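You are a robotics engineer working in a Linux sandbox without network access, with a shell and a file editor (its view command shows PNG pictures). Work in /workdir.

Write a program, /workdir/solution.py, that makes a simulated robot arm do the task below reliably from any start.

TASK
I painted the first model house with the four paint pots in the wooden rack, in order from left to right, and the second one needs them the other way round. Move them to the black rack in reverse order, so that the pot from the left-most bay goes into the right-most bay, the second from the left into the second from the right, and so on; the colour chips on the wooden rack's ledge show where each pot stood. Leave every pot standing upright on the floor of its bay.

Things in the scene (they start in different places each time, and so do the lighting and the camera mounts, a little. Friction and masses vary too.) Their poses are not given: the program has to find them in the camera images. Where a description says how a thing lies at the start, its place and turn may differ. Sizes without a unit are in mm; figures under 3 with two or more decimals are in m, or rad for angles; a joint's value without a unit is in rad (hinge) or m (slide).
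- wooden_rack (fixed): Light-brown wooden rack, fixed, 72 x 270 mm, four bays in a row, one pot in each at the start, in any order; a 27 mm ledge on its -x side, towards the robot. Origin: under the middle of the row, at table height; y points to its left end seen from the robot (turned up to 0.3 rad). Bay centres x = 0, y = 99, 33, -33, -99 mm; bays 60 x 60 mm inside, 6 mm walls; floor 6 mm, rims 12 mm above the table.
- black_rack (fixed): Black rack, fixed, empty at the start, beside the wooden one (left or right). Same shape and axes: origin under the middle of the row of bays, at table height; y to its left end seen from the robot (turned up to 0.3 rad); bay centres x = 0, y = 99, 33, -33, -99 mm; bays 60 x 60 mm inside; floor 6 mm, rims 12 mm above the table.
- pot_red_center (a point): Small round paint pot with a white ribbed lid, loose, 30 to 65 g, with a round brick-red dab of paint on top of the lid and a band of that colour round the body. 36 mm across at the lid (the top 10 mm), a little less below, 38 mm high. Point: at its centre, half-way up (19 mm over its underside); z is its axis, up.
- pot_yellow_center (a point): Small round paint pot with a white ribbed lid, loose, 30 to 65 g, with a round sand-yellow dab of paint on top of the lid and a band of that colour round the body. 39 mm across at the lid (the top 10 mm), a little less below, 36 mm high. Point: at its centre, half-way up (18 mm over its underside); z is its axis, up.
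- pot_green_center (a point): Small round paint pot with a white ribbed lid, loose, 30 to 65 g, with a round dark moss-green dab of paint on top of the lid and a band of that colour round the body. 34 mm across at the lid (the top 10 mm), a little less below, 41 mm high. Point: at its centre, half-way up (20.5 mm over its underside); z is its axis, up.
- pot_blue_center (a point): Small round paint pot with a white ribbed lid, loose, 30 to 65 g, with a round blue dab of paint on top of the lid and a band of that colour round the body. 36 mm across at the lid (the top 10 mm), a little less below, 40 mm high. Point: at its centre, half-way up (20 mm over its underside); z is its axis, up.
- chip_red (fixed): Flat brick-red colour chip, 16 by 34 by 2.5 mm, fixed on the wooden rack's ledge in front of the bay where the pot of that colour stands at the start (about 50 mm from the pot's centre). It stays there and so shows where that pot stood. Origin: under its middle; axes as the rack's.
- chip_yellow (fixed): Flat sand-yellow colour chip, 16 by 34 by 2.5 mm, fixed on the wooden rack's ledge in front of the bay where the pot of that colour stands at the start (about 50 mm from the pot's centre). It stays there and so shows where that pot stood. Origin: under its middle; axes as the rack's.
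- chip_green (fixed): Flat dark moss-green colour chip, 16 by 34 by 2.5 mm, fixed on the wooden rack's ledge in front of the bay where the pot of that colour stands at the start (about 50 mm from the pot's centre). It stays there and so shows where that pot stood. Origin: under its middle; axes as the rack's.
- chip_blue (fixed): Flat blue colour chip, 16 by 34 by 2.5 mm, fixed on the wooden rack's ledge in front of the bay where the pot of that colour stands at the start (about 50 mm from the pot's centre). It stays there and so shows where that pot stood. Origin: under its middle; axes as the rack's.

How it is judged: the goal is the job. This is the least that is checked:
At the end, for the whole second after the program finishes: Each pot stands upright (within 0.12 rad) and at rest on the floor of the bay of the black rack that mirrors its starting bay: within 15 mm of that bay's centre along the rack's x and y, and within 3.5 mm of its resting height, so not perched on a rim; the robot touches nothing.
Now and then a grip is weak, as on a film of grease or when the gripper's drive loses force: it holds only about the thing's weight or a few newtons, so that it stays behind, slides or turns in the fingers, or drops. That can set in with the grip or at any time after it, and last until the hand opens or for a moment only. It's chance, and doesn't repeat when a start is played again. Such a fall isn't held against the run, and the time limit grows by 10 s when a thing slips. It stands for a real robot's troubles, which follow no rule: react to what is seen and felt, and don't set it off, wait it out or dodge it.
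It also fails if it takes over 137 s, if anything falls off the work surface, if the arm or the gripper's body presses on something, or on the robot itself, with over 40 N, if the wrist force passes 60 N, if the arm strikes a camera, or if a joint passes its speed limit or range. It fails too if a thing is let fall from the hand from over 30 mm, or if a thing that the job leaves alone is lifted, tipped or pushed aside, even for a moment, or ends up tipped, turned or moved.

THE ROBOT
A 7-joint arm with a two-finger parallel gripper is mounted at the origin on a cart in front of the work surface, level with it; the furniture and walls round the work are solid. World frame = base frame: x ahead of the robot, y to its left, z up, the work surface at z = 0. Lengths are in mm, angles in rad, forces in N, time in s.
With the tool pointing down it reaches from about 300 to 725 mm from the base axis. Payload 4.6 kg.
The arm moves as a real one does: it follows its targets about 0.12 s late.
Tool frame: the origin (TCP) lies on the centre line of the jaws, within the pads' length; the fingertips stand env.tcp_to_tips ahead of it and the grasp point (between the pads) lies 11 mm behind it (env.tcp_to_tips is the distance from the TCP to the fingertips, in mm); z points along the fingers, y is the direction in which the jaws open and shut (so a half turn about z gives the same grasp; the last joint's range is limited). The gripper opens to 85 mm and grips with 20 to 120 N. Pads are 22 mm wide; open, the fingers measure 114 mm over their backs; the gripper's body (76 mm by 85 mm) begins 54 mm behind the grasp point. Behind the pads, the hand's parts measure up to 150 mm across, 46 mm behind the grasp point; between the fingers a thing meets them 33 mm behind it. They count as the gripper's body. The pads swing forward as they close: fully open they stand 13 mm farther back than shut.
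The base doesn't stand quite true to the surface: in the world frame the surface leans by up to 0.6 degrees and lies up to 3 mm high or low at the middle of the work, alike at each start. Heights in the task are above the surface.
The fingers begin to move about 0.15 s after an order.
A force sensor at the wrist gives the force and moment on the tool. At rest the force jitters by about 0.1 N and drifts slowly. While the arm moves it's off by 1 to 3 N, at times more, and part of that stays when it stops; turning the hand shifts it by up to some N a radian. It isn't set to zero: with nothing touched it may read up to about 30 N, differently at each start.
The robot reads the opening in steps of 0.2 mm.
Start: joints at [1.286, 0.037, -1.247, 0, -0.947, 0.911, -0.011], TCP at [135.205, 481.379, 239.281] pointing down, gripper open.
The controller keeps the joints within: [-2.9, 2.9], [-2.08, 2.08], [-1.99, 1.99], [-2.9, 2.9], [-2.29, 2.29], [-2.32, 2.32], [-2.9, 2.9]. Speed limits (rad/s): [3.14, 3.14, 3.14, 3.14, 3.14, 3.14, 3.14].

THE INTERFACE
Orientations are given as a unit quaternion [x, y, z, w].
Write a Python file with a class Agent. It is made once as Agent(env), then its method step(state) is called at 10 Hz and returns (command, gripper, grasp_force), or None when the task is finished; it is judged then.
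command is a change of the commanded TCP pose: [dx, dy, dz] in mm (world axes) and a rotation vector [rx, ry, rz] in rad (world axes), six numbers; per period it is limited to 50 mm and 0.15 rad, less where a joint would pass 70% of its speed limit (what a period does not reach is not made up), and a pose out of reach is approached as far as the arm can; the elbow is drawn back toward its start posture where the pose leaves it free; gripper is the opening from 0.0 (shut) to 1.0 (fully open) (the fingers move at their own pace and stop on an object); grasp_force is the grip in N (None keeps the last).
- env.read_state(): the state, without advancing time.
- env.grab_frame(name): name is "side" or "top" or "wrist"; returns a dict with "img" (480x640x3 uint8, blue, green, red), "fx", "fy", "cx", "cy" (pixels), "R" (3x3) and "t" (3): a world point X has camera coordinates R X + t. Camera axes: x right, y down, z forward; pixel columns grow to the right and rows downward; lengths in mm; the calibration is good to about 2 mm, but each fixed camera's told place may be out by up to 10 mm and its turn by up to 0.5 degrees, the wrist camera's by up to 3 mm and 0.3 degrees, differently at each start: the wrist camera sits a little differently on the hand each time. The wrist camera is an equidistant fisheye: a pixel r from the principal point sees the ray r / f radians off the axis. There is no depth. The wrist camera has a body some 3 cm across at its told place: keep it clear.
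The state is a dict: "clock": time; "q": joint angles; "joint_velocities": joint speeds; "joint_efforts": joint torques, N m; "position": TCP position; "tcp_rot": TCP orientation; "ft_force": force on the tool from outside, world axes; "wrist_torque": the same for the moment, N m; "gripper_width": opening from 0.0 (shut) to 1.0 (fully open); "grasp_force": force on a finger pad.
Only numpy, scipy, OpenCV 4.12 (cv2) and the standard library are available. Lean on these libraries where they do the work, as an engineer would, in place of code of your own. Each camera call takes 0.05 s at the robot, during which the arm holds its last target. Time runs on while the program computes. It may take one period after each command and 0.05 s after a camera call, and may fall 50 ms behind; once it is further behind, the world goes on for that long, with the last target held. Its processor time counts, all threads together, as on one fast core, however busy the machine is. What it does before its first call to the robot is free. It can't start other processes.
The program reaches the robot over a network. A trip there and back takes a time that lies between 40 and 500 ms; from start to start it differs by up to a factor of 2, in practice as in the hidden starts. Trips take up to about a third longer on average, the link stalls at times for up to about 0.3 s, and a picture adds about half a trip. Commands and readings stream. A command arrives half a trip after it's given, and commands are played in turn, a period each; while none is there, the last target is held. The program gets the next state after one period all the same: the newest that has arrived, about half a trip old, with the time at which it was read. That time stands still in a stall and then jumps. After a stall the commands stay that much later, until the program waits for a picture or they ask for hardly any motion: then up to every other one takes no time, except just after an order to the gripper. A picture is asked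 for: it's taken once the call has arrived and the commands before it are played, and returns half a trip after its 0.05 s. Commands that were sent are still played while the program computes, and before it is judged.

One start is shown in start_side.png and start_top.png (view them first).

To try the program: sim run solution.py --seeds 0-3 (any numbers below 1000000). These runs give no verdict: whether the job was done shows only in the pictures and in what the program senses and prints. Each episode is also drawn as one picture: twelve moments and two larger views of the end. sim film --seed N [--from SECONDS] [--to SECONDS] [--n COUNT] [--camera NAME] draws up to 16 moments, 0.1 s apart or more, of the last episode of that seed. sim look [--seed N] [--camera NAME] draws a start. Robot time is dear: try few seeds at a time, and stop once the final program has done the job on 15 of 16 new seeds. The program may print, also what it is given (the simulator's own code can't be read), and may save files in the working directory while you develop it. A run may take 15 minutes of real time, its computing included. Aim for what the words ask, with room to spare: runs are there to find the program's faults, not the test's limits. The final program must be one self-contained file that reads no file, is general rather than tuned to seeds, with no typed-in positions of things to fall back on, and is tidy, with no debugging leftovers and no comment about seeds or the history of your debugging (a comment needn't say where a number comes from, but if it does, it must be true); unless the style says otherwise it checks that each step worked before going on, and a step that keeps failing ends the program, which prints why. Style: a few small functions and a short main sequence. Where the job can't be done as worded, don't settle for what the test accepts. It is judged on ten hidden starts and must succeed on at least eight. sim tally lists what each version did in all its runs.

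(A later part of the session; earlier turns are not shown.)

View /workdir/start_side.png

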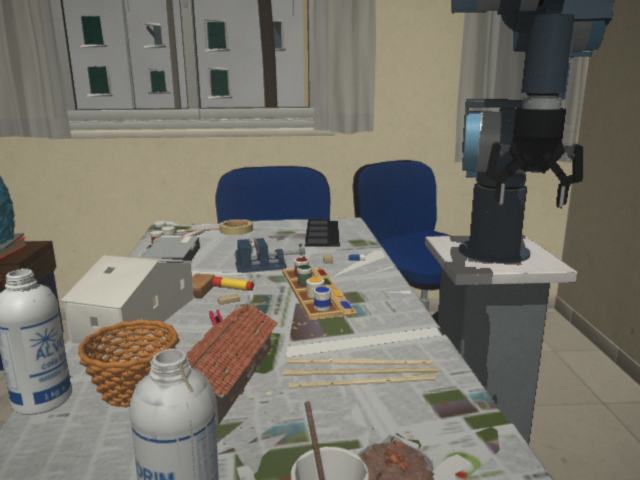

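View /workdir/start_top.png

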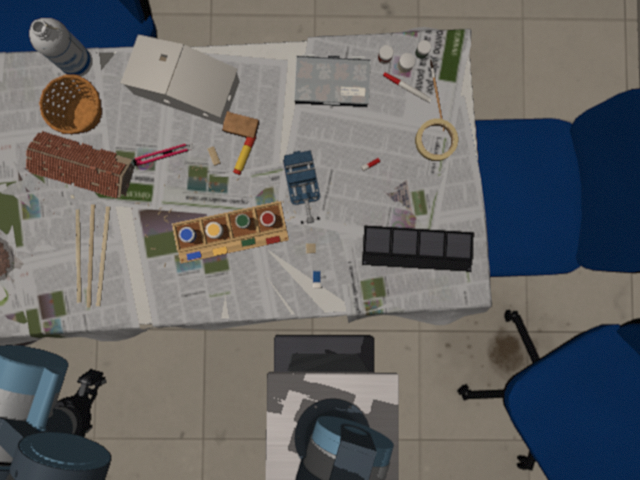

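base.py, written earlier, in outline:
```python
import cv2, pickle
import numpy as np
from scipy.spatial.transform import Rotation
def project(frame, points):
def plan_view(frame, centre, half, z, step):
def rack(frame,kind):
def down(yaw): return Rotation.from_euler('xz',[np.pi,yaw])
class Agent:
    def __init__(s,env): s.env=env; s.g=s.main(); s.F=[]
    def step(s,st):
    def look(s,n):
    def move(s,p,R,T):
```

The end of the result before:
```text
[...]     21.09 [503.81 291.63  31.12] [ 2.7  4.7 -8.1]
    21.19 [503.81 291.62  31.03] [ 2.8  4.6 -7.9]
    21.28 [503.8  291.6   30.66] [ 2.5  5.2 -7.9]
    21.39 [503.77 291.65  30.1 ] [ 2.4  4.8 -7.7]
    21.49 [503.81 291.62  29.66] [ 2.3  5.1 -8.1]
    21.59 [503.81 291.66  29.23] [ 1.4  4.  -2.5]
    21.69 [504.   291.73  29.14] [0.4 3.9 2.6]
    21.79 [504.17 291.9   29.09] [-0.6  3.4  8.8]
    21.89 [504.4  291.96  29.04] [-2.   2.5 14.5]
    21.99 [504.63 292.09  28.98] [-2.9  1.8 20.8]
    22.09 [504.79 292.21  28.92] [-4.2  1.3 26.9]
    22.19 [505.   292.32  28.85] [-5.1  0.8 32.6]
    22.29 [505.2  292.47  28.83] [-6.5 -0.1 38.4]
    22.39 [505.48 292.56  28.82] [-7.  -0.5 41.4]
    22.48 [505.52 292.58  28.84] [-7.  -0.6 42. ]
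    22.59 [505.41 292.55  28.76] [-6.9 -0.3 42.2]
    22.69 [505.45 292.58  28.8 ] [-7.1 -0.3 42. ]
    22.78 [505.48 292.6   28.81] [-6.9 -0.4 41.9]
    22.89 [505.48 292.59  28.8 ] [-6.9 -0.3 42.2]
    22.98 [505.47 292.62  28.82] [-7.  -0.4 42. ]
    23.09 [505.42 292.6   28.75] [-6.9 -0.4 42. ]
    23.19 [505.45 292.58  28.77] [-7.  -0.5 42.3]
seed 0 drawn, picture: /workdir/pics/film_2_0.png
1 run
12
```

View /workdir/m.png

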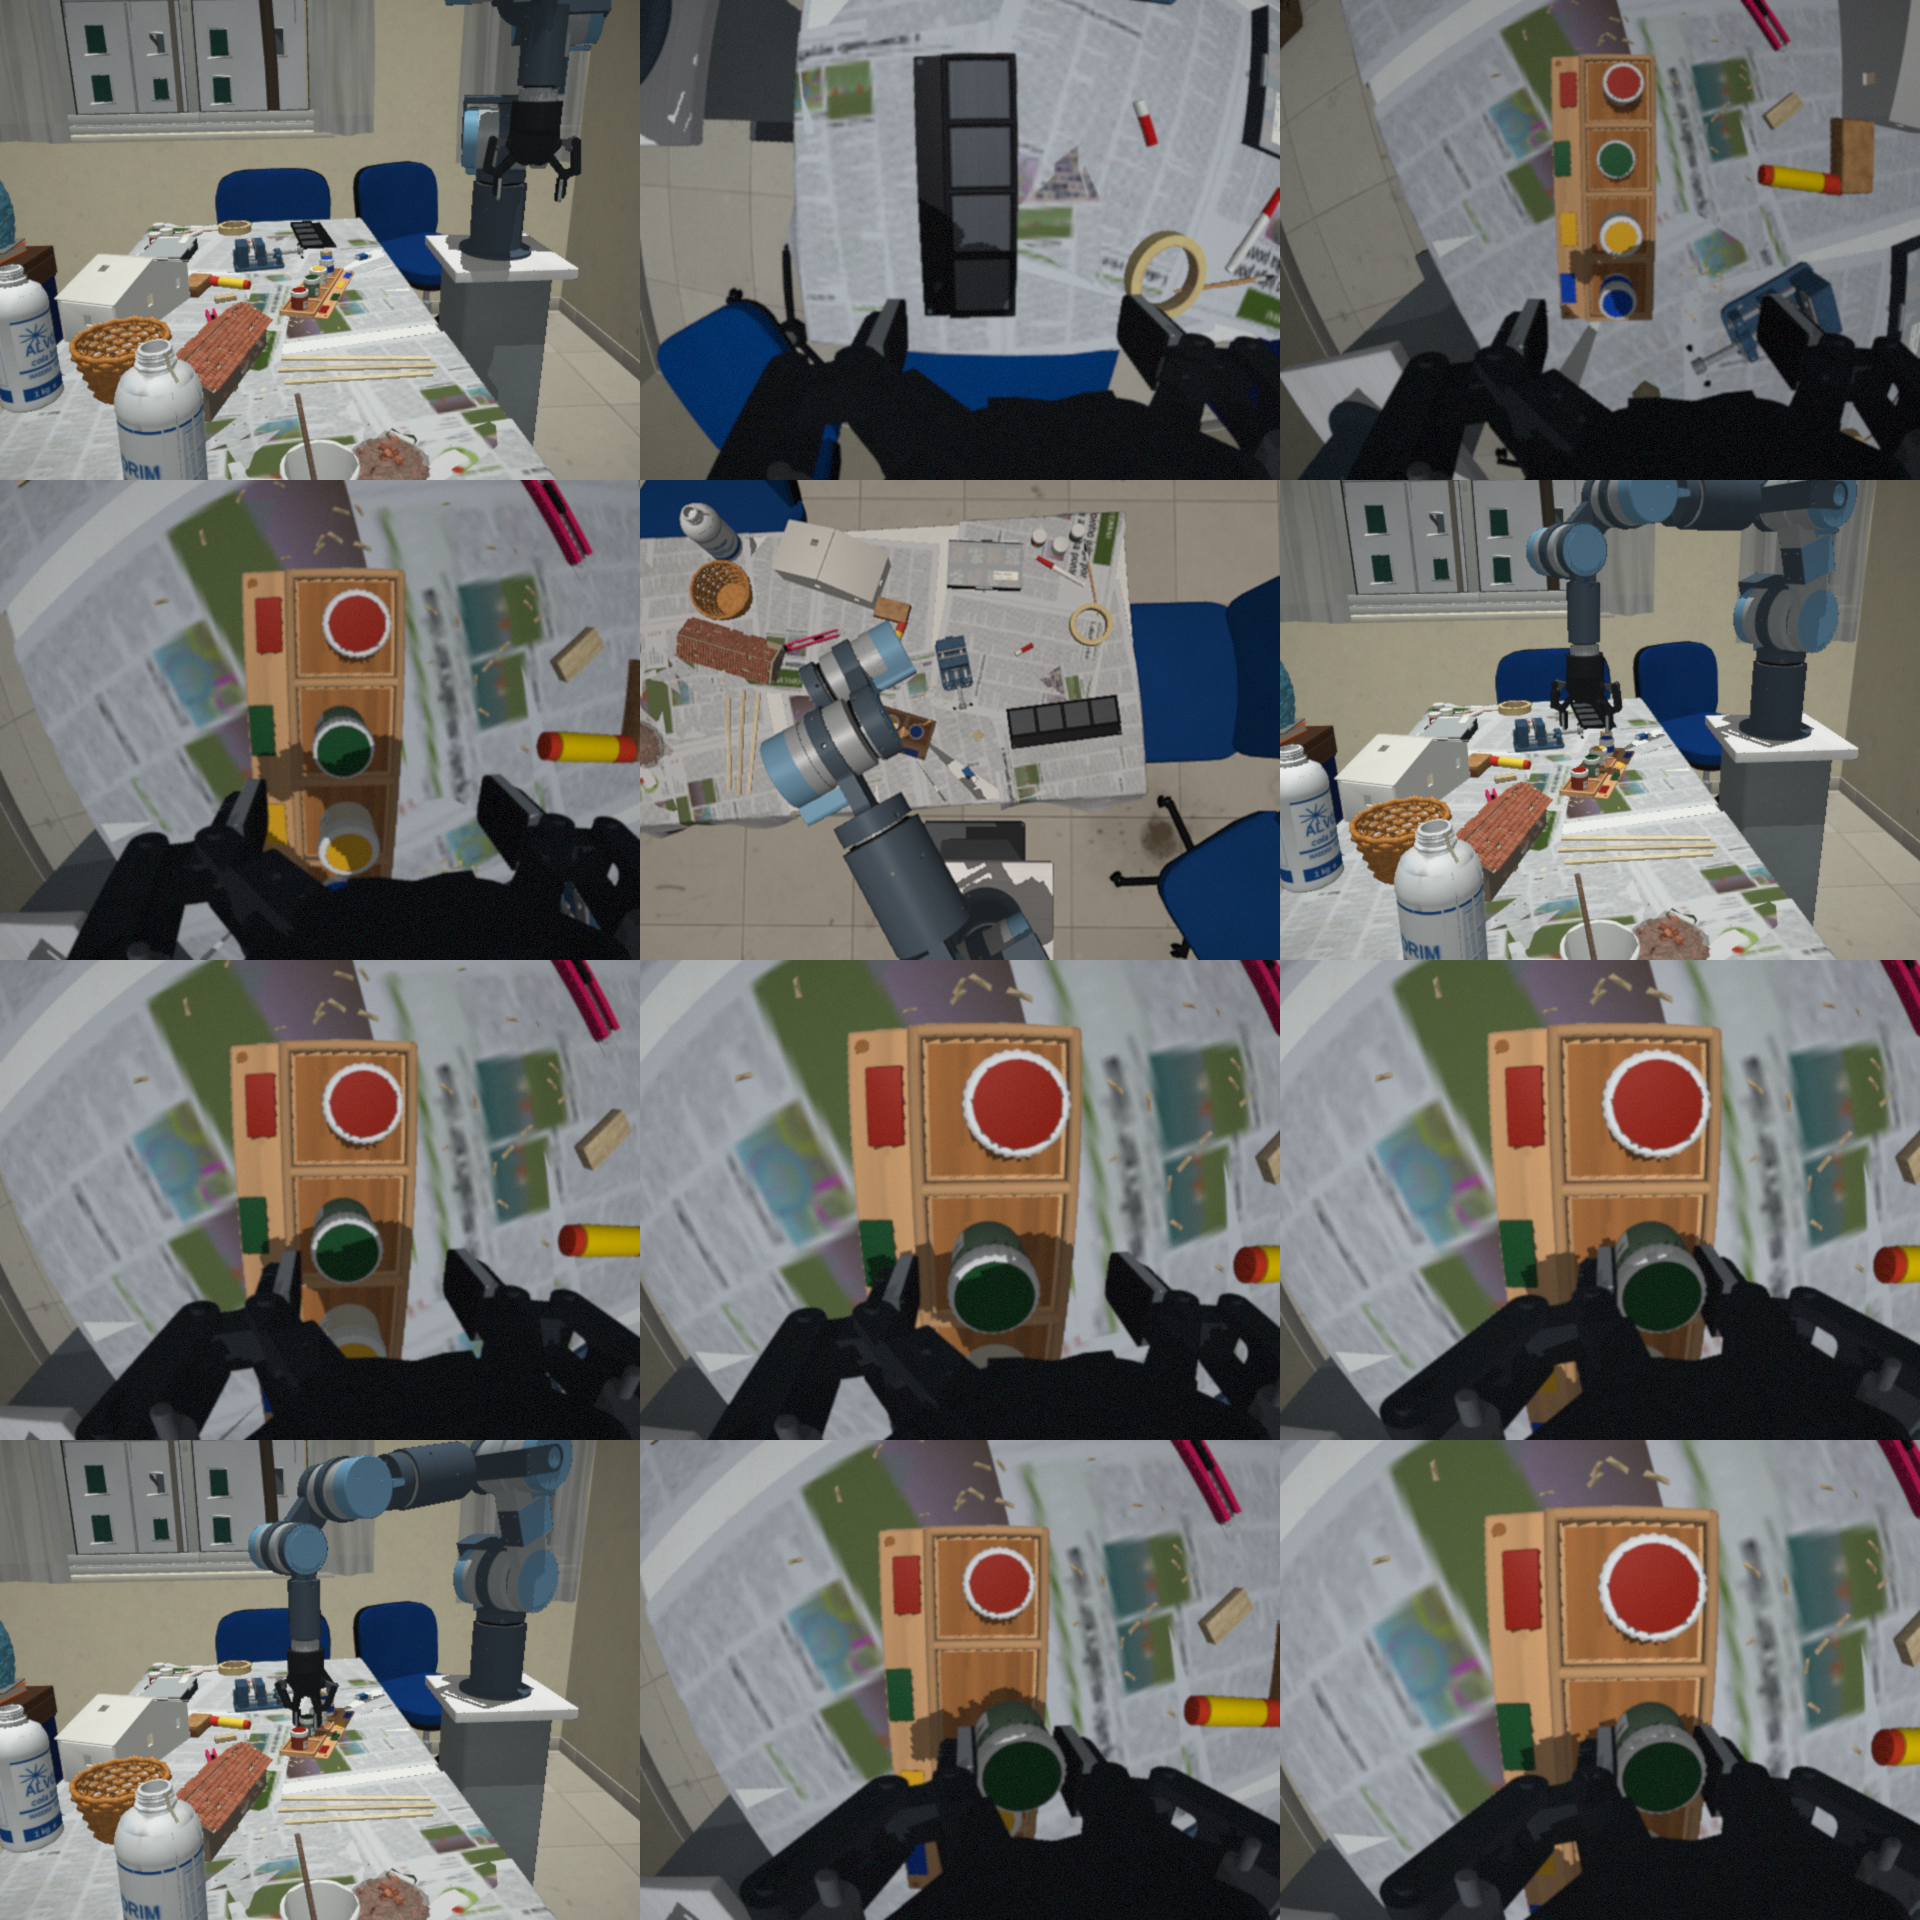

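```bash
cd /workdir; cat > t.py <<'E'
from base import *
F=pickle.load(open('d/e0.pkl','rb'))
P={'red':(38,0,7),'yellow':(36,25,8),'green':(41,68,22),'blue':(40,113,14)}
out=[]
for f in F:
    if f['name']!='wrist':continue
    print(f['st']['position'].round())
    for c,(H,hue,tol) in P.items():
        v,g=plan_view(f,(494,260),(100,170),6+H,.5)
        hsv=cv2.cvtColor(cv2.GaussianBlur(v,(0,0),1),cv2.COLOR_BGR2HSV).astype(int)
        m=((abs((hsv[...,0]-hue+90)%180-90)<=tol)&(hsv[...,1]>100)).astype(np.uint8)
        m=cv2.morphologyEx(m,cv2.MORPH_OPEN,np.ones((5,5)))
        for k in cv2.findContours(m,cv2.RETR_LIST,cv2.CHAIN_APPROX_NONE)[0]:
            if cv2.contourArea(k)>1200:
                (j,i),ab,_=cv2.fitEllipse(k)
                print('  ',c,np.round([394+i/2,90+j/2],1),np.round(ab,1)/2,hsv[int(i),int(j)])
ims=[F[1]['img'][250:330,270:370],F[4]['img'][200:400,220:470],F[11]['img'][230:390,240:440]]
cv2.imwrite('m.png',np.hstack([cv2.resize(i,(600,480),interpolation=cv2.INTER_CUBIC) for i in ims]))
print(cv2.cvtColor(F[4]['img'],cv2.COLOR_BGR2HSV)[[185,200,95],[320,265,300]])
E
python3 t.py
```

View /workdir/m.png

```text
[ 504. -204.  230.]
[488. 241. 230.]
   red [519.7 354.5] [27.  27.2] [  2 177 130]
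   red [473.  362.7] [14.65 35.8 ] [  2 180 129]
   yellow [478.  224.3] [27.9 28.1] [ 21 208 174]
   yellow [435.5 245.8] [18.1 38.6] [ 22 208 175]
   green [493.8 292.2] [24.75 25.45] [ 69 131  74]
   blue [573.9 113.7] [40.25 49.25] [106  38  74]
   blue [457.1 165. ] [27.65 27.95] [110 240  68]
   blue [417.4 193.4] [14.3  35.15] [111 231 139]
[504. 292. 100.]
   red [520.6 354.2] [27.75 27.8 ] [  3 196 130]
   red [477.3 367.3] [13.95 33.9 ] [  3 193 131]
   yellow [478.8 224.1] [28.15 28.45] [ 21 218  90]
   yellow [442.1 255.3] [14.8 37.2] [ 21 215 183]
   green [494.7 292. ] [26.45 26.75] [ 67 148  62]
[504. 292.  70.]
   red [520.8 354.2] [27.9  27.95] [  2 192 138]
   red [478.3 367. ] [13.6 32.9] [  3 191 139]
   green [494.8 291.9] [26.7  26.85] [ 69 151  32]
[504. 292.  29.]
   red [521.1 354.1] [28.15 28.3 ] [  3 195 141]
   green [495.  291.7] [27.05 27.35] [ 66 143  34]
[504. 292.  29.]
   red [521.1 354.1] [28.1 28.3] [  2 194 146]
   green [504.6 288.8] [27.1 27.4] [ 67 153  35]
[504. 292.  90.]
   red [520.6 354.2] [27.75 27.85] [  3 193 140]
   red [477.6 367.2] [13.8  33.55] [  2 190 142]
   green [504.2 251.7] [41.8 42.2] [ 68 150  34]
[505. 293.  29.]
   red [521.  354.1] [28.15 28.3 ] [  2 194 147]
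   green [506.  289.6] [27.05 27.4 ] [ 69 153  35]
[[ 14 167 133]
 [ 15 118 160]
 [ 15 117 144]]
```

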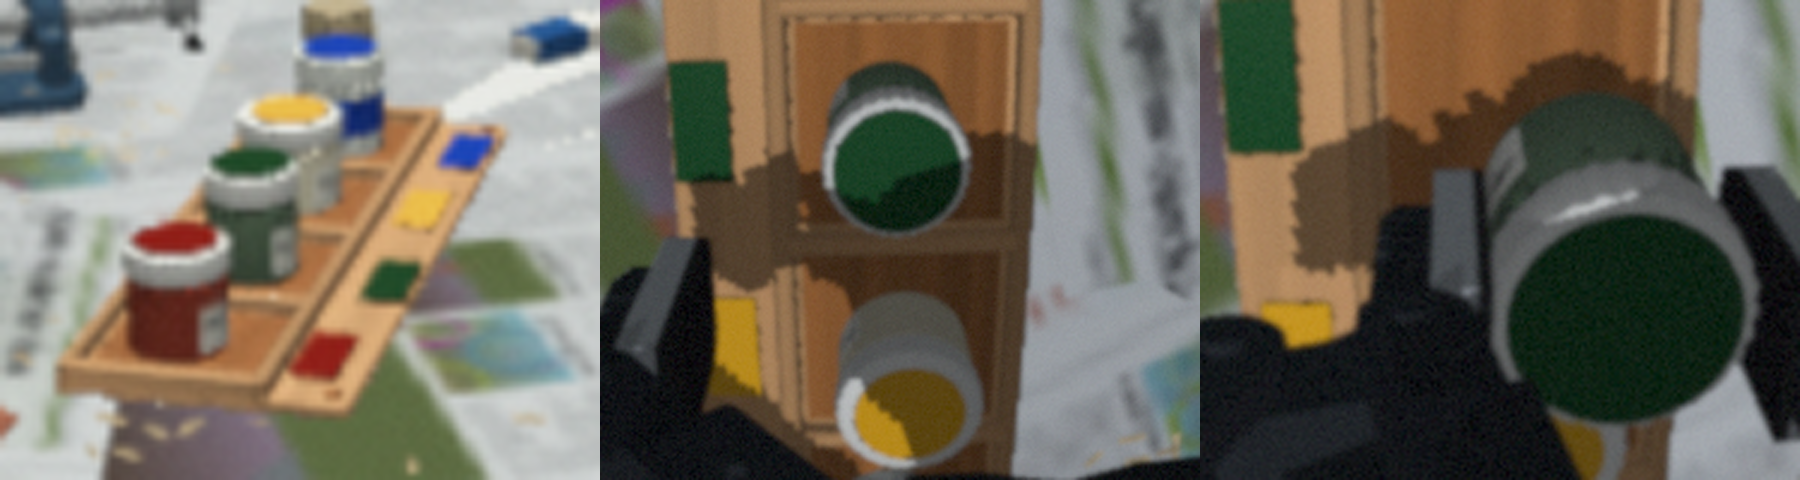

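```bash
cd /workdir; cat > solution.py <<'E'
"""Move four paint pots from the wooden rack to the black rack in reverse order.

The top camera finds the racks roughly; the wrist camera measures them and the dabs of
paint on the lids. Motions are generators that yield one command per period. Units: mm, rad, N, s.
"""
from collections import namedtuple

import cv2
import numpy as np
from scipy.ndimage import gaussian_filter1d
from scipy.spatial.transform import Rotation

cv2.setNumThreads(1)

Pot = namedtuple("Pot", "name width height hue hue_range")
Rack = namedtuple("Rack", "xy yaw")
POTS = [Pot("red", 36, 38, 0, 8), Pot("yellow", 39, 36, 25, 10),
        Pot("green", 34, 41, 68, 22), Pot("blue", 36, 40, 113, 13)]
DAB = 28.0                      # diameter of the paint on a lid
BAYS = (99, 33, -33, -99)       # bay centres along a rack, left to right
FLOOR, RIM = 6, 12
SURVEY_Z, TRAVEL_Z, GRIP_Z = 230, 90, 29    # TCP heights
OPENING, GRIP_FORCE, FULLY_OPEN = 62, 25, 85
PERIOD = 0.1
ATTEMPTS = 4


class Failure(Exception):
    """A step that cannot be completed."""


# ---------------------------------------------------------------- geometry

def on_rack(rack, x, y):
    """World xy of a point given in the rack's axes."""
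    c, s = np.cos(rack.yaw), np.sin(rack.yaw)
    return rack.xy + [c * x - s * y, s * x + c * y]


def across(rack):
    """Tool pointing down, jaws across the row of bays and so clear of neighbouring pots."""
    return Rotation.from_euler("xz", [np.pi, rack.yaw + np.pi / 2])


def project(frame, points):
    """Pixels at which world points are seen."""
    p = points @ frame["R"].T + frame["t"]
    r = np.hypot(p[..., :1], p[..., 1:2]) + 1e-9
    scale = np.arctan2(r, p[..., 2:]) / r if frame["fisheye"] else 1 / p[..., 2:]
    return np.float32(p[..., :2] * scale * [frame["fx"], frame["fy"]] + [frame["cx"], frame["cy"]])


def on_plane(frame, pixels, z):
    """World xy at which the rays through wrist-camera pixels reach height z."""
    p = (pixels - [frame["cx"], frame["cy"]]) / [frame["fx"], frame["fy"]]
    angle = np.linalg.norm(p, axis=1, keepdims=True)
    rays = np.c_[p * np.sinc(angle / np.pi), np.cos(angle)] @ frame["R"]
    return frame["eye"][:2] + rays[:, :2] * (z - frame["eye"][2]) / rays[:, 2:]


# ---------------------------------------------------------------- vision

def rack_template(yaw, step, floor_value):
    """Plan view of a rack about its origin: 1 on walls and ledge, 0 around it."""
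    u, v = np.ogrid[-120:120 + step:step, -168:168 + step:step]
    x, y = u * np.cos(yaw) + v * np.sin(yaw), v * np.cos(yaw) - u * np.sin(yaw)

    def box(x0, y0, half_x, half_y):
        return np.clip(np.minimum(half_x - abs(x - x0), half_y - abs(y - y0)) / step + 0.5, 0, 1)

    floors = sum(box(0, bay, 30, 30) for bay in BAYS)
    return np.float32(box(-13.5, 0, 49.5, 135) - (1 - floor_value) * floors)


def find_rack(frame, kind, centre, half_size, yaws, step):
    """Match the rack's shape against a plan view of the table with step mm to a pixel."""
    x, y = (c + np.arange(-h, h + step, step) for c, h in zip(centre, half_size))
    grid = np.stack(np.broadcast_arrays(x[:, None], y, RIM), -1)
    view = cv2.remap(frame["img"], project(frame, grid), None, cv2.INTER_LINEAR,
                     borderMode=cv2.BORDER_REPLICATE)
    hue, saturation, value = cv2.split(cv2.cvtColor(view, cv2.COLOR_BGR2HSV))
    if kind == "wooden":
        likeness, floor_value = (hue > 5) & (hue < 28) & (saturation > 80), 1.0
    else:
        likeness, floor_value = np.clip(0.8 - value / np.median(value), 0, 1), 0.65
    matches = []
    for yaw in yaws:
        template = rack_template(yaw, step, floor_value)
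        scores = cv2.matchTemplate(np.float32(likeness), template, cv2.TM_CCOEFF_NORMED)
        _, score, _, (col, row) = cv2.minMaxLoc(scores)
        origin = grid[row + template.shape[0] // 2, col + template.shape[1] // 2, :2]
        matches.append((score, Rack(origin, yaw)))
    score, rack = max(matches, key=lambda match: match[0])
    if score < 0.5:
        raise Failure(f"the {kind} rack is not to be seen")
    return rack


def colour_outlines(frame, pot):
    """Pixel outlines of the patches that have the pot's colour."""
    hsv = cv2.cvtColor(cv2.GaussianBlur(frame["img"], (0, 0), 0.8), cv2.COLOR_BGR2HSV).astype(int)
    mask = (abs((hsv[..., 0] - pot.hue + 90) % 180 - 90) <= pot.hue_range) & (hsv[..., 1] > 95)
    mask = cv2.morphologyEx(np.uint8(mask), cv2.MORPH_OPEN, np.ones((3, 3)))
    contours, _ = cv2.findContours(mask, cv2.RETR_LIST, cv2.CHAIN_APPROX_NONE)
    return [c[:, 0] for c in contours if cv2.contourArea(c, oriented=True) < -100]


def find_lid(frame, pot, z, near, radius, size_range=(0.8, 1.2)):
    """Centre of the pot's level dab at about height z within radius of near, or None."""
    found = []
    for outline in colour_outlines(frame, pot):
        points = on_plane(frame, outline, z)
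        xy = np.array(cv2.fitEllipse(np.float32(points))[0])
        radii = np.linalg.norm(points - xy, axis=1)
        size, unevenness = 2 * radii.mean() / DAB, radii.std() / radii.mean()
        if unevenness < 0.06 and size_range[0] < size < size_range[1] and np.linalg.norm(xy - near) < radius:
            found.append((unevenness, xy, size))
    return min(found, key=lambda f: f[0])[1:] if found else (None, None)


# ---------------------------------------------------------------- motion

class Arm:
    """The newest readings, the commanded pose and opening, and the basic motions."""

    def __init__(self, env):
        self.env = env
        self.state = env.read_state()
        self.position = np.array(self.state["position"])
        self.rotation = Rotation.from_quat(self.state["tcp_rot"])
        self.opening = FULLY_OPEN

    @property
    def width(self):
        return self.state["gripper_width"] * FULLY_OPEN

    def holds(self, pot):
        return abs(self.width - pot.width) < 7

    def look(self, camera="wrist"):
        frame = self.env.grab_frame(camera)
        R = np.asarray(frame["R"])
        return dict(frame, R=R, eye=-R.T @ frame["t"], fisheye=camera == "wrist")

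    def command(self, position, rotation):
        change = np.r_[position - self.position, (rotation * self.rotation.inv()).as_rotvec()]
        self.position, self.rotation = position, rotation
        return change, self.opening / FULLY_OPEN, GRIP_FORCE

    def wait(self, seconds, until=lambda: False):
        for _ in range(round(seconds / PERIOD)):
            if until():
                break
            yield self.command(self.position, self.rotation)
        return until()

    def settle(self):
        def arrived():
            return (np.linalg.norm(self.state["position"] - self.position) < 1.5
                    and np.abs(self.state["joint_velocities"]).max() < 0.02)

        if not (yield from self.wait(3, arrived)):
            raise Failure(f"the arm does not reach {self.position.round()}")

    def move(self, *waypoints, rotation=None, speed=200, until=lambda: False):
        """Follow the waypoints with rounded corners; brake early once until() holds."""
        points, start = np.vstack([self.position, *waypoints]), self.rotation
        turn = np.zeros(3) if rotation is None else (rotation * start.inv()).as_rotvec()
        lengths = np.r_[0, np.cumsum(np.linalg.norm(np.diff(points, axis=0), axis=1) + 1e-6)]
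        count = int(max(lengths[-1] / speed, np.linalg.norm(turn) / 0.8) / PERIOD) + 2
        shares = np.pad(np.linspace(0, 1, count), 2, "edge")
        path = np.column_stack([np.interp(shares * lengths[-1], lengths, p) for p in points.T] + [shares])
        for i in range(len(path)):
            pose = gaussian_filter1d(path, 1.3, axis=0, mode="nearest", radius=2)[i]
            yield self.command(pose[:3], Rotation.from_rotvec(pose[3] * turn) * start)
            if np.allclose(pose, path[-1]):
                break
            if until():
                path = np.pad(path[:i + 3], ((0, 2), (0, 0)), "edge")[:len(path)]
        yield from self.settle()

    def touch_down(self, expected_z):
        """Lower until the wrist feels support.

        The command leads the measured height only slightly, which bounds the force
        however late the readings are.
        """
        free = self.state["ft_force"][2]
        for _ in range(round(15 / PERIOD)):
            z = self.state["position"][2]
            if self.state["ft_force"][2] - free > 4 or z < expected_z - 8:
                return
            lead = np.interp(z - expected_z, [4, 10], [1.3, 3.0])
            target = max(z - lead, self.position[2] - lead / 2)
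            yield self.command(np.r_[self.position[:2], target], self.rotation)
        raise Failure("the arm does not come down")

    def close(self):
        self.opening = 0
        yield from self.wait(1.5, lambda: self.state["grasp_force"] > GRIP_FORCE / 2)
        yield from self.wait(0.2)

    def open(self):
        self.opening = OPENING
        if not (yield from self.wait(3, lambda: abs(self.width - OPENING) < 2)):
            raise Failure("the gripper does not open")


# ---------------------------------------------------------------- the job

def survey(arm, kind, rough):
    """Measure a rack from above with the wrist camera; returns it and the picture."""
    yield from arm.move([*on_rack(rough, 0, -20), SURVEY_Z], rotation=across(rough), speed=350)
    frame = arm.look()
    return find_rack(frame, kind, rough.xy, (160, 208), rough.yaw + np.arange(-5, 6) * 0.008, 1), frame


def read_row(frame, wooden):
    """The pots in the wooden rack and their places, left to right."""
    row = []
    seen = [(pot, find_lid(frame, pot, FLOOR + pot.height, wooden.xy, 130)[0]) for pot in POTS]
    for bay in BAYS:
        inside = [(pot, xy) for pot, xy in seen
                  if xy is not None and np.linalg.norm(xy - on_rack(wooden, 0, bay)) < 28]
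        if len(inside) != 1:
            raise Failure("the wooden rack does not show one pot in each bay")
        row += inside
    return row


def locate(arm, pot, near, rotation):
    """Hover over a place; returns where the pot stands upright near it, or None."""
    yield from arm.move([*near, TRAVEL_Z], rotation=rotation, speed=300)
    return find_lid(arm.look(), pot, FLOOR + pot.height, near, 150)[0]


def pick(arm, pot, xy):
    """Grip the standing pot and lift it; tells whether it came along."""
    yield from arm.move([*xy, TRAVEL_Z - 15], [*xy, GRIP_Z], speed=80)
    yield from arm.close()
    if not arm.holds(pot):
        yield from arm.open()
    yield from arm.move([*xy, TRAVEL_Z], speed=80)
    return arm.holds(pot)


def carry(arm, pot, black, bay):
    """Bring the pot over its bay, passing in front of the other pots; tells whether it is still held."""
    here, goal = arm.position[:2], on_rack(black, 0, bay)
    route = [goal]
    if np.linalg.norm(goal - here) > 40:
        route = [here + arm.rotation.apply([0, -90, 0])[:2], on_rack(black, -90, bay), goal]
    yield from arm.move(*([*xy, TRAVEL_Z] for xy in route), rotation=across(black),
                        until=lambda: not arm.holds(pot))
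    return arm.holds(pot)


def place(arm, pot, goal):
    """See how the pot sits in the fingers, centre it on the goal and set it down."""
    frame = arm.look()
    lid_z = TRAVEL_Z - GRIP_Z + FLOOR + pot.height
    xy, size = find_lid(frame, pot, lid_z, arm.position[:2], 30)
    offset = np.zeros(3)
    if xy is not None:
        offset = frame["eye"] + (np.r_[xy, lid_z] - frame["eye"]) / size - [*arm.position[:2], lid_z]
    print("offset", offset.round(1))
    yield from arm.move([*(goal - offset[:2]), GRIP_Z + 32], speed=80)
    if arm.holds(pot):
        yield from arm.touch_down(GRIP_Z)
    yield from arm.open()
    yield from arm.move([*arm.position[:2], TRAVEL_Z], speed=120)


def transfer(arm, pot, xy, wooden, black, bay):
    """Move one pot, trying again from wherever it is until it is seen in its bay."""
    goal = on_rack(black, 0, bay)
    xy = yield from locate(arm, pot, xy, across(wooden))
    for _ in range(ATTEMPTS):
        if xy is None:
            raise Failure(f"the {pot.name} pot is not to be seen standing")
        if (yield from pick(arm, pot, xy)) and (yield from carry(arm, pot, black, bay)):
            yield from place(arm, pot, goal)
        else:
            print(f"The {pot.name} pot slipped from the hand.")
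            yield from arm.open()
        xy = yield from locate(arm, pot, arm.position[:2], arm.rotation)
        if xy is not None and np.linalg.norm(xy - goal) < 5:
            print(f"The {pot.name} pot stands {np.linalg.norm(xy - goal):.1f} mm from the centre of its bay.")
            return
    raise Failure(f"the {pot.name} pot is not in its bay after {ATTEMPTS} attempts")


def job(arm):
    top = arm.look("top")
    wooden, black = (find_rack(top, kind, (500, 0), (320, 640), np.arange(-12, 13) * 0.03, 4)
                     for kind in ("wooden", "black"))
    black, _ = yield from survey(arm, "black", black)
    wooden, frame = yield from survey(arm, "wooden", wooden)
    row = read_row(frame, wooden)
    yield from arm.open()
    for (pot, xy), bay in zip(row, reversed(BAYS)):
        yield from transfer(arm, pot, xy, wooden, black, bay)
    yield from arm.move([*on_rack(black, 0, -20), SURVEY_Z], rotation=across(black))
    arm.look()


class Agent:
    def __init__(self, env):
        self.arm = Arm(env)
        self.job = job(self.arm)

    def step(self, state):
        self.arm.state = state
        try:
            return next(self.job, None)
        except Failure as failure:
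            print(f"Stopped: {failure}.")
            return None
E
cat > wrap.py <<'E'

# ---- development logging
import pickle, time
_F=[];_L=[]
_look=Arm.look
def _l(s,camera='wrist'):
    f=_look(s,camera);_F.append(dict(f,clock=s.state['clock'],pos=s.position.copy(),rot=s.rotation.as_quat()));return f
Arm.look=_l
_fr=find_rack
def find_rack(*a):
    r=_fr(*a);print(a[1],r.xy,round(r.yaw,3));return r
_td=Arm.touch_down
def _t(s,*a):
    t=s.state['clock'];r=yield from _td(s,*a);print('  touch z %.1f t %.1f-%.1f'%(s.state['position'][2],t,s.state['clock']));return r
Arm.touch_down=_t
_A=Agent
class Agent(_A):
    def step(s,st):
        r=None
        try: r=super().step(st)
        finally:
            a=s.arm
            _L.append(np.r_[st['clock'],st['position'],st['ft_force'],a.width,st['grasp_force'],a.opening,st['q']])
            if len(_L)>9 and all(l[9]==0 for l in _L[-9:]) and (abs(_L[-1][7]-_L[-2][7])>.3 or abs(_L[-1][8]-_L[-2][8])>3): print('   grip',np.round(_L[-1][:9],1).tolist())
            if r is None:
                n='d/r%d.pkl'%(int(_F[0]['img'].sum())%100000);pickle.dump((_F,np.array(_L)),open(n,'wb'));print(n,'qmax',abs(np.array(_L)[:,10:]).max(0).round(2))
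        return r
E
cat solution.py wrap.py > dev.py; sim run dev.py --seeds 0-3
```

```text
seed 0: ran (100.83 s)
  peaks (forces smoothed over 0.04 s; joint_speed as a share of its limit): {'wrist_N': 17.12, 'joint_speed': 0.36}
  printed:
    wooden [496 260] -0.27
    black [ 504 -184] 0.12
    black [ 499 -183] 0.144
    wooden [487 259] -0.286
       grip [10.2, 520.7, 353.7, 28.9, 2.7, 4.6, -7.2, 35.7, 2.2]
       grip [10.9, 520.9, 353.8, 51.8, 2.7, 4.7, -7.9, 35.4, 1.2]
       grip [11.0, 520.9, 353.8, 58.8, 2.4, 4.8, -8.2, 21.6, 0.0]
       grip [11.1, 520.9, 353.8, 67.1, 2.3, 3.9, -8.1, 4.3, 0.0]
       grip [11.2, 520.9, 353.8, 74.5, 2.0, 5.0, -8.2, 0.0, 0.0]
    The red pot slipped from the hand.
       grip [15.4, 522.5, 353.2, 29.0, 2.1, 4.3, -8.0, 35.7, 2.4]
       grip [16.1, 522.4, 353.1, 51.7, 2.8, 4.5, -8.0, 35.4, 1.6]
       grip [16.2, 522.5, 353.1, 59.4, 2.5, 4.3, -7.7, 20.4, 0.0]
       grip [16.3, 522.5, 353.1, 67.1, 2.1, 4.6, -8.1, 4.3, 0.0]
       grip [16.4, 522.4, 353.2, 74.5, 2.0, 4.4, -7.8, 0.0, 0.0]
    The red pot slipped from the hand.
    offset [0.9 0.7 1.3]
      touch z 25.2 t 28.7-35.2
    The red pot stands 0.5 mm from the centre of its bay.
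    offset [ 1.8 -0.9 -2.1]
      touch z 26.0 t 50.7-57.3
    The green pot stands 2.2 mm from the centre of its bay.
    offset [0.7 1.4 2. ]
      touch z 26.9 t 71.8-76.9
    The yellow pot stands 0.6 mm from the centre of its bay.
    offset [0.5 1.1 1.8]
      touch z 27.6 t 89.9-94.9
    The blue pot stands 0.8 mm from the centre of its bay.
    d/r89310.pkl qmax [1.29 0.53 1.84 0.   1.19 0.96 2.26]
seed 1: ran (70.28 s)
  peaks (forces smoothed over 0.04 s; joint_speed as a share of its limit): {'wrist_N': 15.99, 'joint_speed': 0.29}
  printed:
    wooden [ 460 -192] 0.27
    black [472 308] -0.06
    black [479 298] -0.052
    wooden [ 466 -208] 0.278
       grip [9.1, 436.6, -113.5, 29.0, 0.8, -4.1, -1.9, 39.0, 1.3]
       grip [9.8, 436.5, -113.4, 51.8, 0.6, -4.7, -1.6, 28.9, 0.0]
       grip [9.9, 436.6, -113.4, 59.4, 1.0, -4.3, -2.2, 12.9, 0.0]
       grip [10.0, 436.5, -113.4, 67.1, 0.6, -4.2, -2.6, 0.2, 0.0]
    The yellow pot slipped from the hand.
    offset [-2.4  1.   0.6]
      touch z 31.4 t 20.4-24.3
    The yellow pot stands 1.7 mm from the centre of its bay.
       grip [32.5, 460.8, -178.6, 86.1, 0.5, -4.3, -2.3, 35.1, 17.5]
    offset [-2.2 -0.4 -2. ]
      touch z 20.8 t 38.1-44.8
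    The red pot stands 0.7 mm from the centre of its bay.
    offset [-2.2 -0.3 -1.9]
      touch z 33.1 t 59.9-63.3
    The blue pot stands 1.1 mm from the centre of its bay.
    Stopped: the green pot is not to be seen standing.
    d/r35622.pkl qmax [1.29 0.38 1.9  0.   1.11 0.97 2.41]
seed 2: ran (87.66 s)
  peaks (forces smoothed over 0.04 s; joint_speed as a share of its limit): {'wrist_N': 15.68, 'joint_speed': 0.3}
  printed:
    wooden [504 268] -0.24
    black [ 540 -176] -0.27
    black [ 534 -179] -0.27
    wooden [495 261] -0.24
    offset [ 0.5 -1.6 -2.6]
      touch z 25.1 t 17.9-23.9
    The green pot stands 2.7 mm from the centre of its bay.
    offset [ 0.5 -0.   0. ]
      touch z 26.0 t 38.7-44.6
    The red pot stands 1.1 mm from the centre of its bay.
    offset [0.3 0.5 0.5]
      touch z 26.9 t 58.4-63.6
    The blue pot stands 0.7 mm from the centre of its bay.
    offset [0.4 0.8 1.3]
      touch z 27.6 t 76.6-81.7
    The yellow pot stands 1.0 mm from the centre of its bay.
    d/r7643.pkl qmax [1.29 0.53 1.74 0.   1.17 1.   1.83]
seed 3: ran (84.35 s)
  peaks (forces smoothed over 0.04 s; joint_speed as a share of its limit): {'wrist_N': 16.28, 'joint_speed': 0.27}
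  printed:
    wooden [ 516 -156] 0.06
    black [480 360] -0.21
    black [481 371] -0.21
    wooden [ 515 -145] 0.06
       grip [9.2, 507.3, -49.4, 29.0, 1.7, 0.0, -0.4, 35.2, 13.1]
    offset [ 0.   0.2 -0. ]
      touch z 20.9 t 15.5-22.4
    The red pot stands 1.0 mm from the centre of its bay.
    offset [-0.1  0.6  0.1]
      touch z 32.3 t 36.5-40.3
    The blue pot stands 1.7 mm from the centre of its bay.
    offset [-0.2  0.9  0.5]
      touch z 33.2 t 55.4-58.9
    The yellow pot stands 2.4 mm from the centre of its bay.
    offset [ 0.1 -2.5 -5.5]
      touch z 34.1 t 75.2-78.5
    The green pot stands 0.9 mm from the centre of its bay.
    d/r15668.pkl qmax [1.29 0.72 1.79 0.   1.02 1.03 2.12]
seed 0 drawn, picture: /workdir/pics/film_6_0.png
seed 1 drawn, picture: /workdir/pics/film_6_1.png
seed 2 drawn, picture: /workdir/pics/film_6_2.png
seed 3 drawn, picture: /workdir/pics/film_6_3.png
4 run
```

```bash
cd /workdir; cat > t.py <<'E'
import pickle
from solution import *
np.set_printoptions(precision=1,suppress=True,linewidth=150)
for n,a,b in(('35622',28,46),('15668',8.5,24)):
    F,L=pickle.load(open(f'd/r{n}.pkl','rb'))
    print(L[(L[:,0]>a)&(L[:,0]<b)][::4,:10])
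F,L=pickle.load(open('d/r89310.pkl','rb'));print(L[(L[:,0]>9.3)&(L[:,0]<11.2)][:,:10])
F,L=pickle.load(open('d/r35622.pkl','rb'))
f=F[-1];im=f['img'].copy();cv2.drawContours(im,[o[:,None] for o in colour_outlines(f,POTS[2])],-1,(255,0,255),1)
s=cv2.cvtColor(cv2.GaussianBlur(f["img"], (0, 0), 0.8),cv2.COLOR_BGR2HSV)[...,1]
cv2.imwrite('m.png',np.hstack([cv2.resize(i[190:340,270:420],None,fx=4,fy=4) for i in (f['img'],im,cv2.merge([s]*3))]))
E
python3 t.py
```

View /workdir/m.png

```text
[[  28.   467.   -32.6   90.6    1.5   -3.9   -1.9   62.     0.    62. ]
 [  28.4  461.7 -144.2   90.2    1.    -4.8   -2.1   62.     0.    62. ]
 [  28.8  460.2 -179.    90.2    1.    -4.2   -1.9   62.     0.    62. ]
 [  29.4  460.6 -179.5   89.6    1.1   -3.7   -1.9   62.     0.    62. ]
 [  29.8  460.6 -179.    67.5    0.9   -4.1   -1.8   62.     0.    62. ]
 [  30.2  460.7 -178.6   38.1    0.9   -3.8   -2.1   62.     0.    62. ]
 [  30.6  460.8 -178.6   29.3    1.5   -4.    -1.8   62.     0.     0. ]
 [  31.   460.9 -178.7   29.3   -1.2   -3.    11.9   34.9   24.1    0. ]
 [  31.4  460.9 -178.6   29.2   -1.7   -3.    12.1   34.9   24.1    0. ]
 [  31.8  460.6 -178.5   37.1    0.8   -3.8   -2.3   34.7   25.     0. ]
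 [  32.2  460.9 -178.7   67.     0.7   -4.6   -2.1   34.7   25.     0. ]
 [  32.6  460.8 -178.7   88.8    0.7   -4.4   -2.3   35.1   15.8    0. ]
 [  33.   460.6 -178.6   90.5    0.9   -4.4   -2.3   35.1   15.7    0. ]
 [  33.4  422.9 -189.3   90.6    0.6   -3.5   -2.    35.1   15.7    0. ]
 [  33.8  377.  -172.9   90.5    0.9   -4.7   -2.5   35.1   15.7    0. ]
 [  34.2  377.1  -97.    90.5    0.5   -5.1   -2.1   35.1   15.7    0. ]
 [  34.6  379.4  -17.9   90.4    0.6   -4.5   -1.1   35.1   15.7    0. ]
 [  35.   381.    61.    89.9    1.    -5.1   -2.6   35.1   15.7    0. ]
 [  35.4  383.3  139.9   89.9    1.    -3.7   -1.5   35.1   15.7    0. ]
 [  35.8  385.9  218.7   90.     0.6   -3.7   -2.5   35.1   15.7    0. ]
 [  36.2  418.   265.5   90.2    0.4   -4.1   -2.4   35.1   15.7    0. ]
 [  36.6  472.9  264.9   90.     0.6   -4.3   -2.2   35.1   15.7    0. ]
 [  37.2  477.3  265.2   90.2    0.8   -4.7   -2.5   35.1   15.7    0. ]
 [  37.6  478.3  265.4   82.3    1.1   -3.9   -1.9   35.1   15.7    0. ]
 [  38.   479.3  265.5   62.4    0.9   -4.4   -2.3   35.1   15.7    0. ]
 [  38.4  479.5  265.6   59.8    1.    -4.5   -2.2   35.1   15.7    0. ]
 [  38.8  479.5  265.6   56.     0.9   -4.4   -1.8   35.1   15.7    0. ]
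 [  39.2  479.5  265.5   52.3    0.5   -4.    -1.9   35.1   15.7    0. ]
 [  39.6  479.5  265.6   48.6    1.1   -4.5   -2.    35.1   15.7    0. ]
 [  40.   479.5  265.6   44.9    0.6   -4.4   -2.6   35.1   15.7    0. ]
 [  40.4  479.5  265.6   41.7    0.4   -4.1   -2.2   35.1   15.7    0. ]
 [  40.8  479.5  265.6   37.9    0.8   -4.2   -2.    35.1   15.7    0. ]
 [  41.2  479.6  265.6   34.7    1.3   -4.4   -2.3   35.1   15.7    0. ]
 [  41.6  479.6  265.6   32.7    0.6   -4.1   -2.1   35.1   15.7    0. ]
 [  42.   479.6  265.6   31.3    0.2   -4.1    0.1   35.2   15.7    0. ]
 [  42.4  479.6  265.6   29.9    0.7   -4.2    0.    35.2   15.7    0. ]
 [  42.8  479.5  265.6   28.4    1.    -4.4   -0.1   35.2   15.7    0. ]
 [  43.2  479.5  265.6   26.9    0.8   -4.2    0.    35.2   15.7    0. ]
 [  43.6  479.5  265.6   25.3    1.2   -4.3   -0.1   35.2   15.7    0. ]
 [  44.   479.5  265.6   23.8    1.2   -4.4    0.    35.2   15.7    0. ]
 [  44.4  479.6  265.6   22.3    1.1   -4.3   -0.2   35.2   15.7    0. ]
 [  44.8  479.5  265.5   20.8    1.3   -4.9   -0.7   35.2   15.7   62. ]
 [  45.2  479.4  265.5   19.9    0.6   -4.7   -1.5   57.     0.    62. ]
 [  45.6  479.4  265.5   20.     0.9   -4.6   -1.8   62.     0.    62. ]]
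[[  8.6 507.1 -49.4  29.3   2.   -0.4  -0.2  62.    0.    0. ]
 [  8.9 507.3 -49.4  29.2  -1.1   0.2  14.1  34.9  24.    0. ]
 [  9.3 507.3 -49.4  29.    1.7   0.1  -0.3  35.2  12.7   0. ]
 [  9.8 506.8 -49.4  36.8   2.2  -0.   -0.2  35.2  12.7   0. ]
 [ 10.2 507.2 -49.4  65.8   2.1  -0.2  -0.6  35.2  12.7   0. ]
 [ 10.6 507.1 -49.4  88.6   2.    0.4  -0.3  35.2  12.7   0. ]
 [ 11.  507.  -49.4  90.5   2.1   0.1  -0.4  35.2  12.7   0. ]
 [ 11.4 469.6 -51.2  90.7   2.1   0.2   0.1  35.2  12.7   0. ]
 [ 11.8 416.7 -28.3  90.6   2.1  -0.6  -1.   35.2  12.7   0. ]
 [ 12.2 404.   47.9  90.5   2.3  -0.4  -0.5  35.2  12.7   0. ]
 [ 12.6 393.5 124.   89.9   2.   -0.4  -0.2  35.2  12.7   0. ]
 [ 12.9 383.5 201.7  90.    3.1   0.2  -0.6  35.2  12.7   0. ]
 [ 13.3 378.4 268.7  90.1   1.6  -0.    0.3  35.2  12.7   0. ]
 [ 13.8 428.4 280.8  90.2   1.5  -0.8   0.6  35.2  12.7   0. ]
 [ 14.2 459.6 274.3  90.1   1.8   0.3  -0.3  35.2  12.7   0. ]
 [ 14.8 460.4 274.4  89.6   1.6   0.3  -0.4  35.2  12.7   0. ]
 [ 15.2 460.4 274.2  70.6   2.4   0.3   0.   35.2  12.7   0. ]
 [ 15.6 460.4 274.2  61.3   2.2   0.1  -0.4  35.2  12.7   0. ]
 [ 16.  460.4 274.1  58.2   2.5  -0.7   0.   35.2  12.7   0. ]
 [ 16.4 460.4 274.1  54.6   2.2  -0.2  -0.2  35.2  12.7   0. ]
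 [ 16.8 460.4 274.1  51.    1.9  -0.1  -0.5  35.2  12.7   0. ]
 [ 17.2 460.4 274.1  47.4   2.4   0.4  -0.3  35.2  12.7   0. ]
 [ 17.6 460.4 274.1  43.7   2.4   0.3  -0.4  35.2  12.7   0. ]
 [ 18.  460.4 274.1  40.3   2.2   0.   -0.2  35.2  12.7   0. ]
 [ 18.4 460.3 274.1  36.5   2.5  -0.6  -0.   35.2  12.7   0. ]
 [ 18.8 460.4 274.1  34.    2.5  -0.1  -0.5  35.2  12.7   0. ]
 [ 19.2 460.4 274.1  32.3   2.1   0.   -0.4  35.2  12.7   0. ]
 [ 19.6 460.4 274.1  30.9   1.8  -0.1   1.3  35.2  12.8   0. ]
 [ 20.  460.4 274.1  29.5   2.1   0.4   1.6  35.2  12.7   0. ]
 [ 20.4 460.4 274.1  28.1   2.    0.1   1.1  35.2  12.7   0. ]
 [ 20.8 460.4 274.1  26.7   2.2  -0.3   1.3  35.4  12.7   0. ]
 [ 21.2 460.4 274.1  25.2   2.5   0.1   1.1  35.4  12.7   0. ]
 [ 21.6 460.4 274.1  23.8   2.9  -0.1   1.6  35.4  12.7   0. ]
 [ 22.  460.4 274.1  22.4   2.7   0.1   1.3  35.4  12.7   0. ]
 [ 22.4 460.4 274.1  20.9   2.4   0.1   1.6  35.4  12.7  62. ]
 [ 22.8 460.3 274.   20.    2.4  -0.1   0.6  54.6   0.   62. ]
 [ 23.2 460.3 274.   20.    2.3   0.1   0.1  62.    0.   62. ]
 [ 23.6 460.4 274.1  42.4   2.3   0.1  -0.6  62.    0.   62. ]
 [ 24.  460.6 274.3  83.5   2.1  -0.1   0.5  62.    0.   62. ]]
[[  9.4 520.8 353.8  29.5   2.7   4.6  -7.6  62.    0.    0. ]
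 [  9.4 520.8 353.8  29.3   2.5   4.7  -7.7  62.    0.    0. ]
 [  9.6 521.  353.9  29.2   2.6   4.6  -7.6  62.    0.    0. ]
 [  9.7 521.  353.9  29.2   2.4   4.5  -7.6  55.    0.    0. ]
 [  9.8 521.1 353.9  29.1   2.6   4.8  -7.8  40.2   0.    0. ]
 [  9.9 521.1 353.9  29.2   1.2   5.    3.9  34.9  23.7   0. ]
 [ 10.  521.1 353.9  29.2   1.4   4.6   3.4  34.9  23.8   0. ]
 [ 10.1 520.9 353.8  29.    2.7   4.6  -7.6  35.1  20.7   0. ]
 [ 10.2 520.7 353.7  28.9   2.7   4.6  -7.2  35.7   2.2   0. ]
 [ 10.3 520.6 353.6  28.8   2.8   4.5  -7.1  35.9   1.8   0. ]
 [ 10.4 520.6 353.5  28.9   2.5   4.7  -7.6  35.9   1.8   0. ]
 [ 10.5 520.8 353.7  29.5   2.7   4.9  -7.6  35.9   1.8   0. ]
 [ 10.6 520.7 353.7  32.2   2.9   4.6  -7.7  35.9   1.8   0. ]
 [ 10.7 520.7 353.7  37.3   2.9   4.6  -7.6  35.9   1.7   0. ]
 [ 10.8 520.8 353.8  44.2   1.9   4.3  -7.9  35.9   1.4   0. ]
 [ 10.9 520.9 353.8  51.8   2.7   4.7  -7.9  35.4   1.2   0. ]
 [ 11.  520.9 353.8  58.8   2.4   4.8  -8.2  21.6   0.    0. ]
 [ 11.1 520.9 353.8  67.1   2.3   3.9  -8.1   4.3   0.    0. ]]
```

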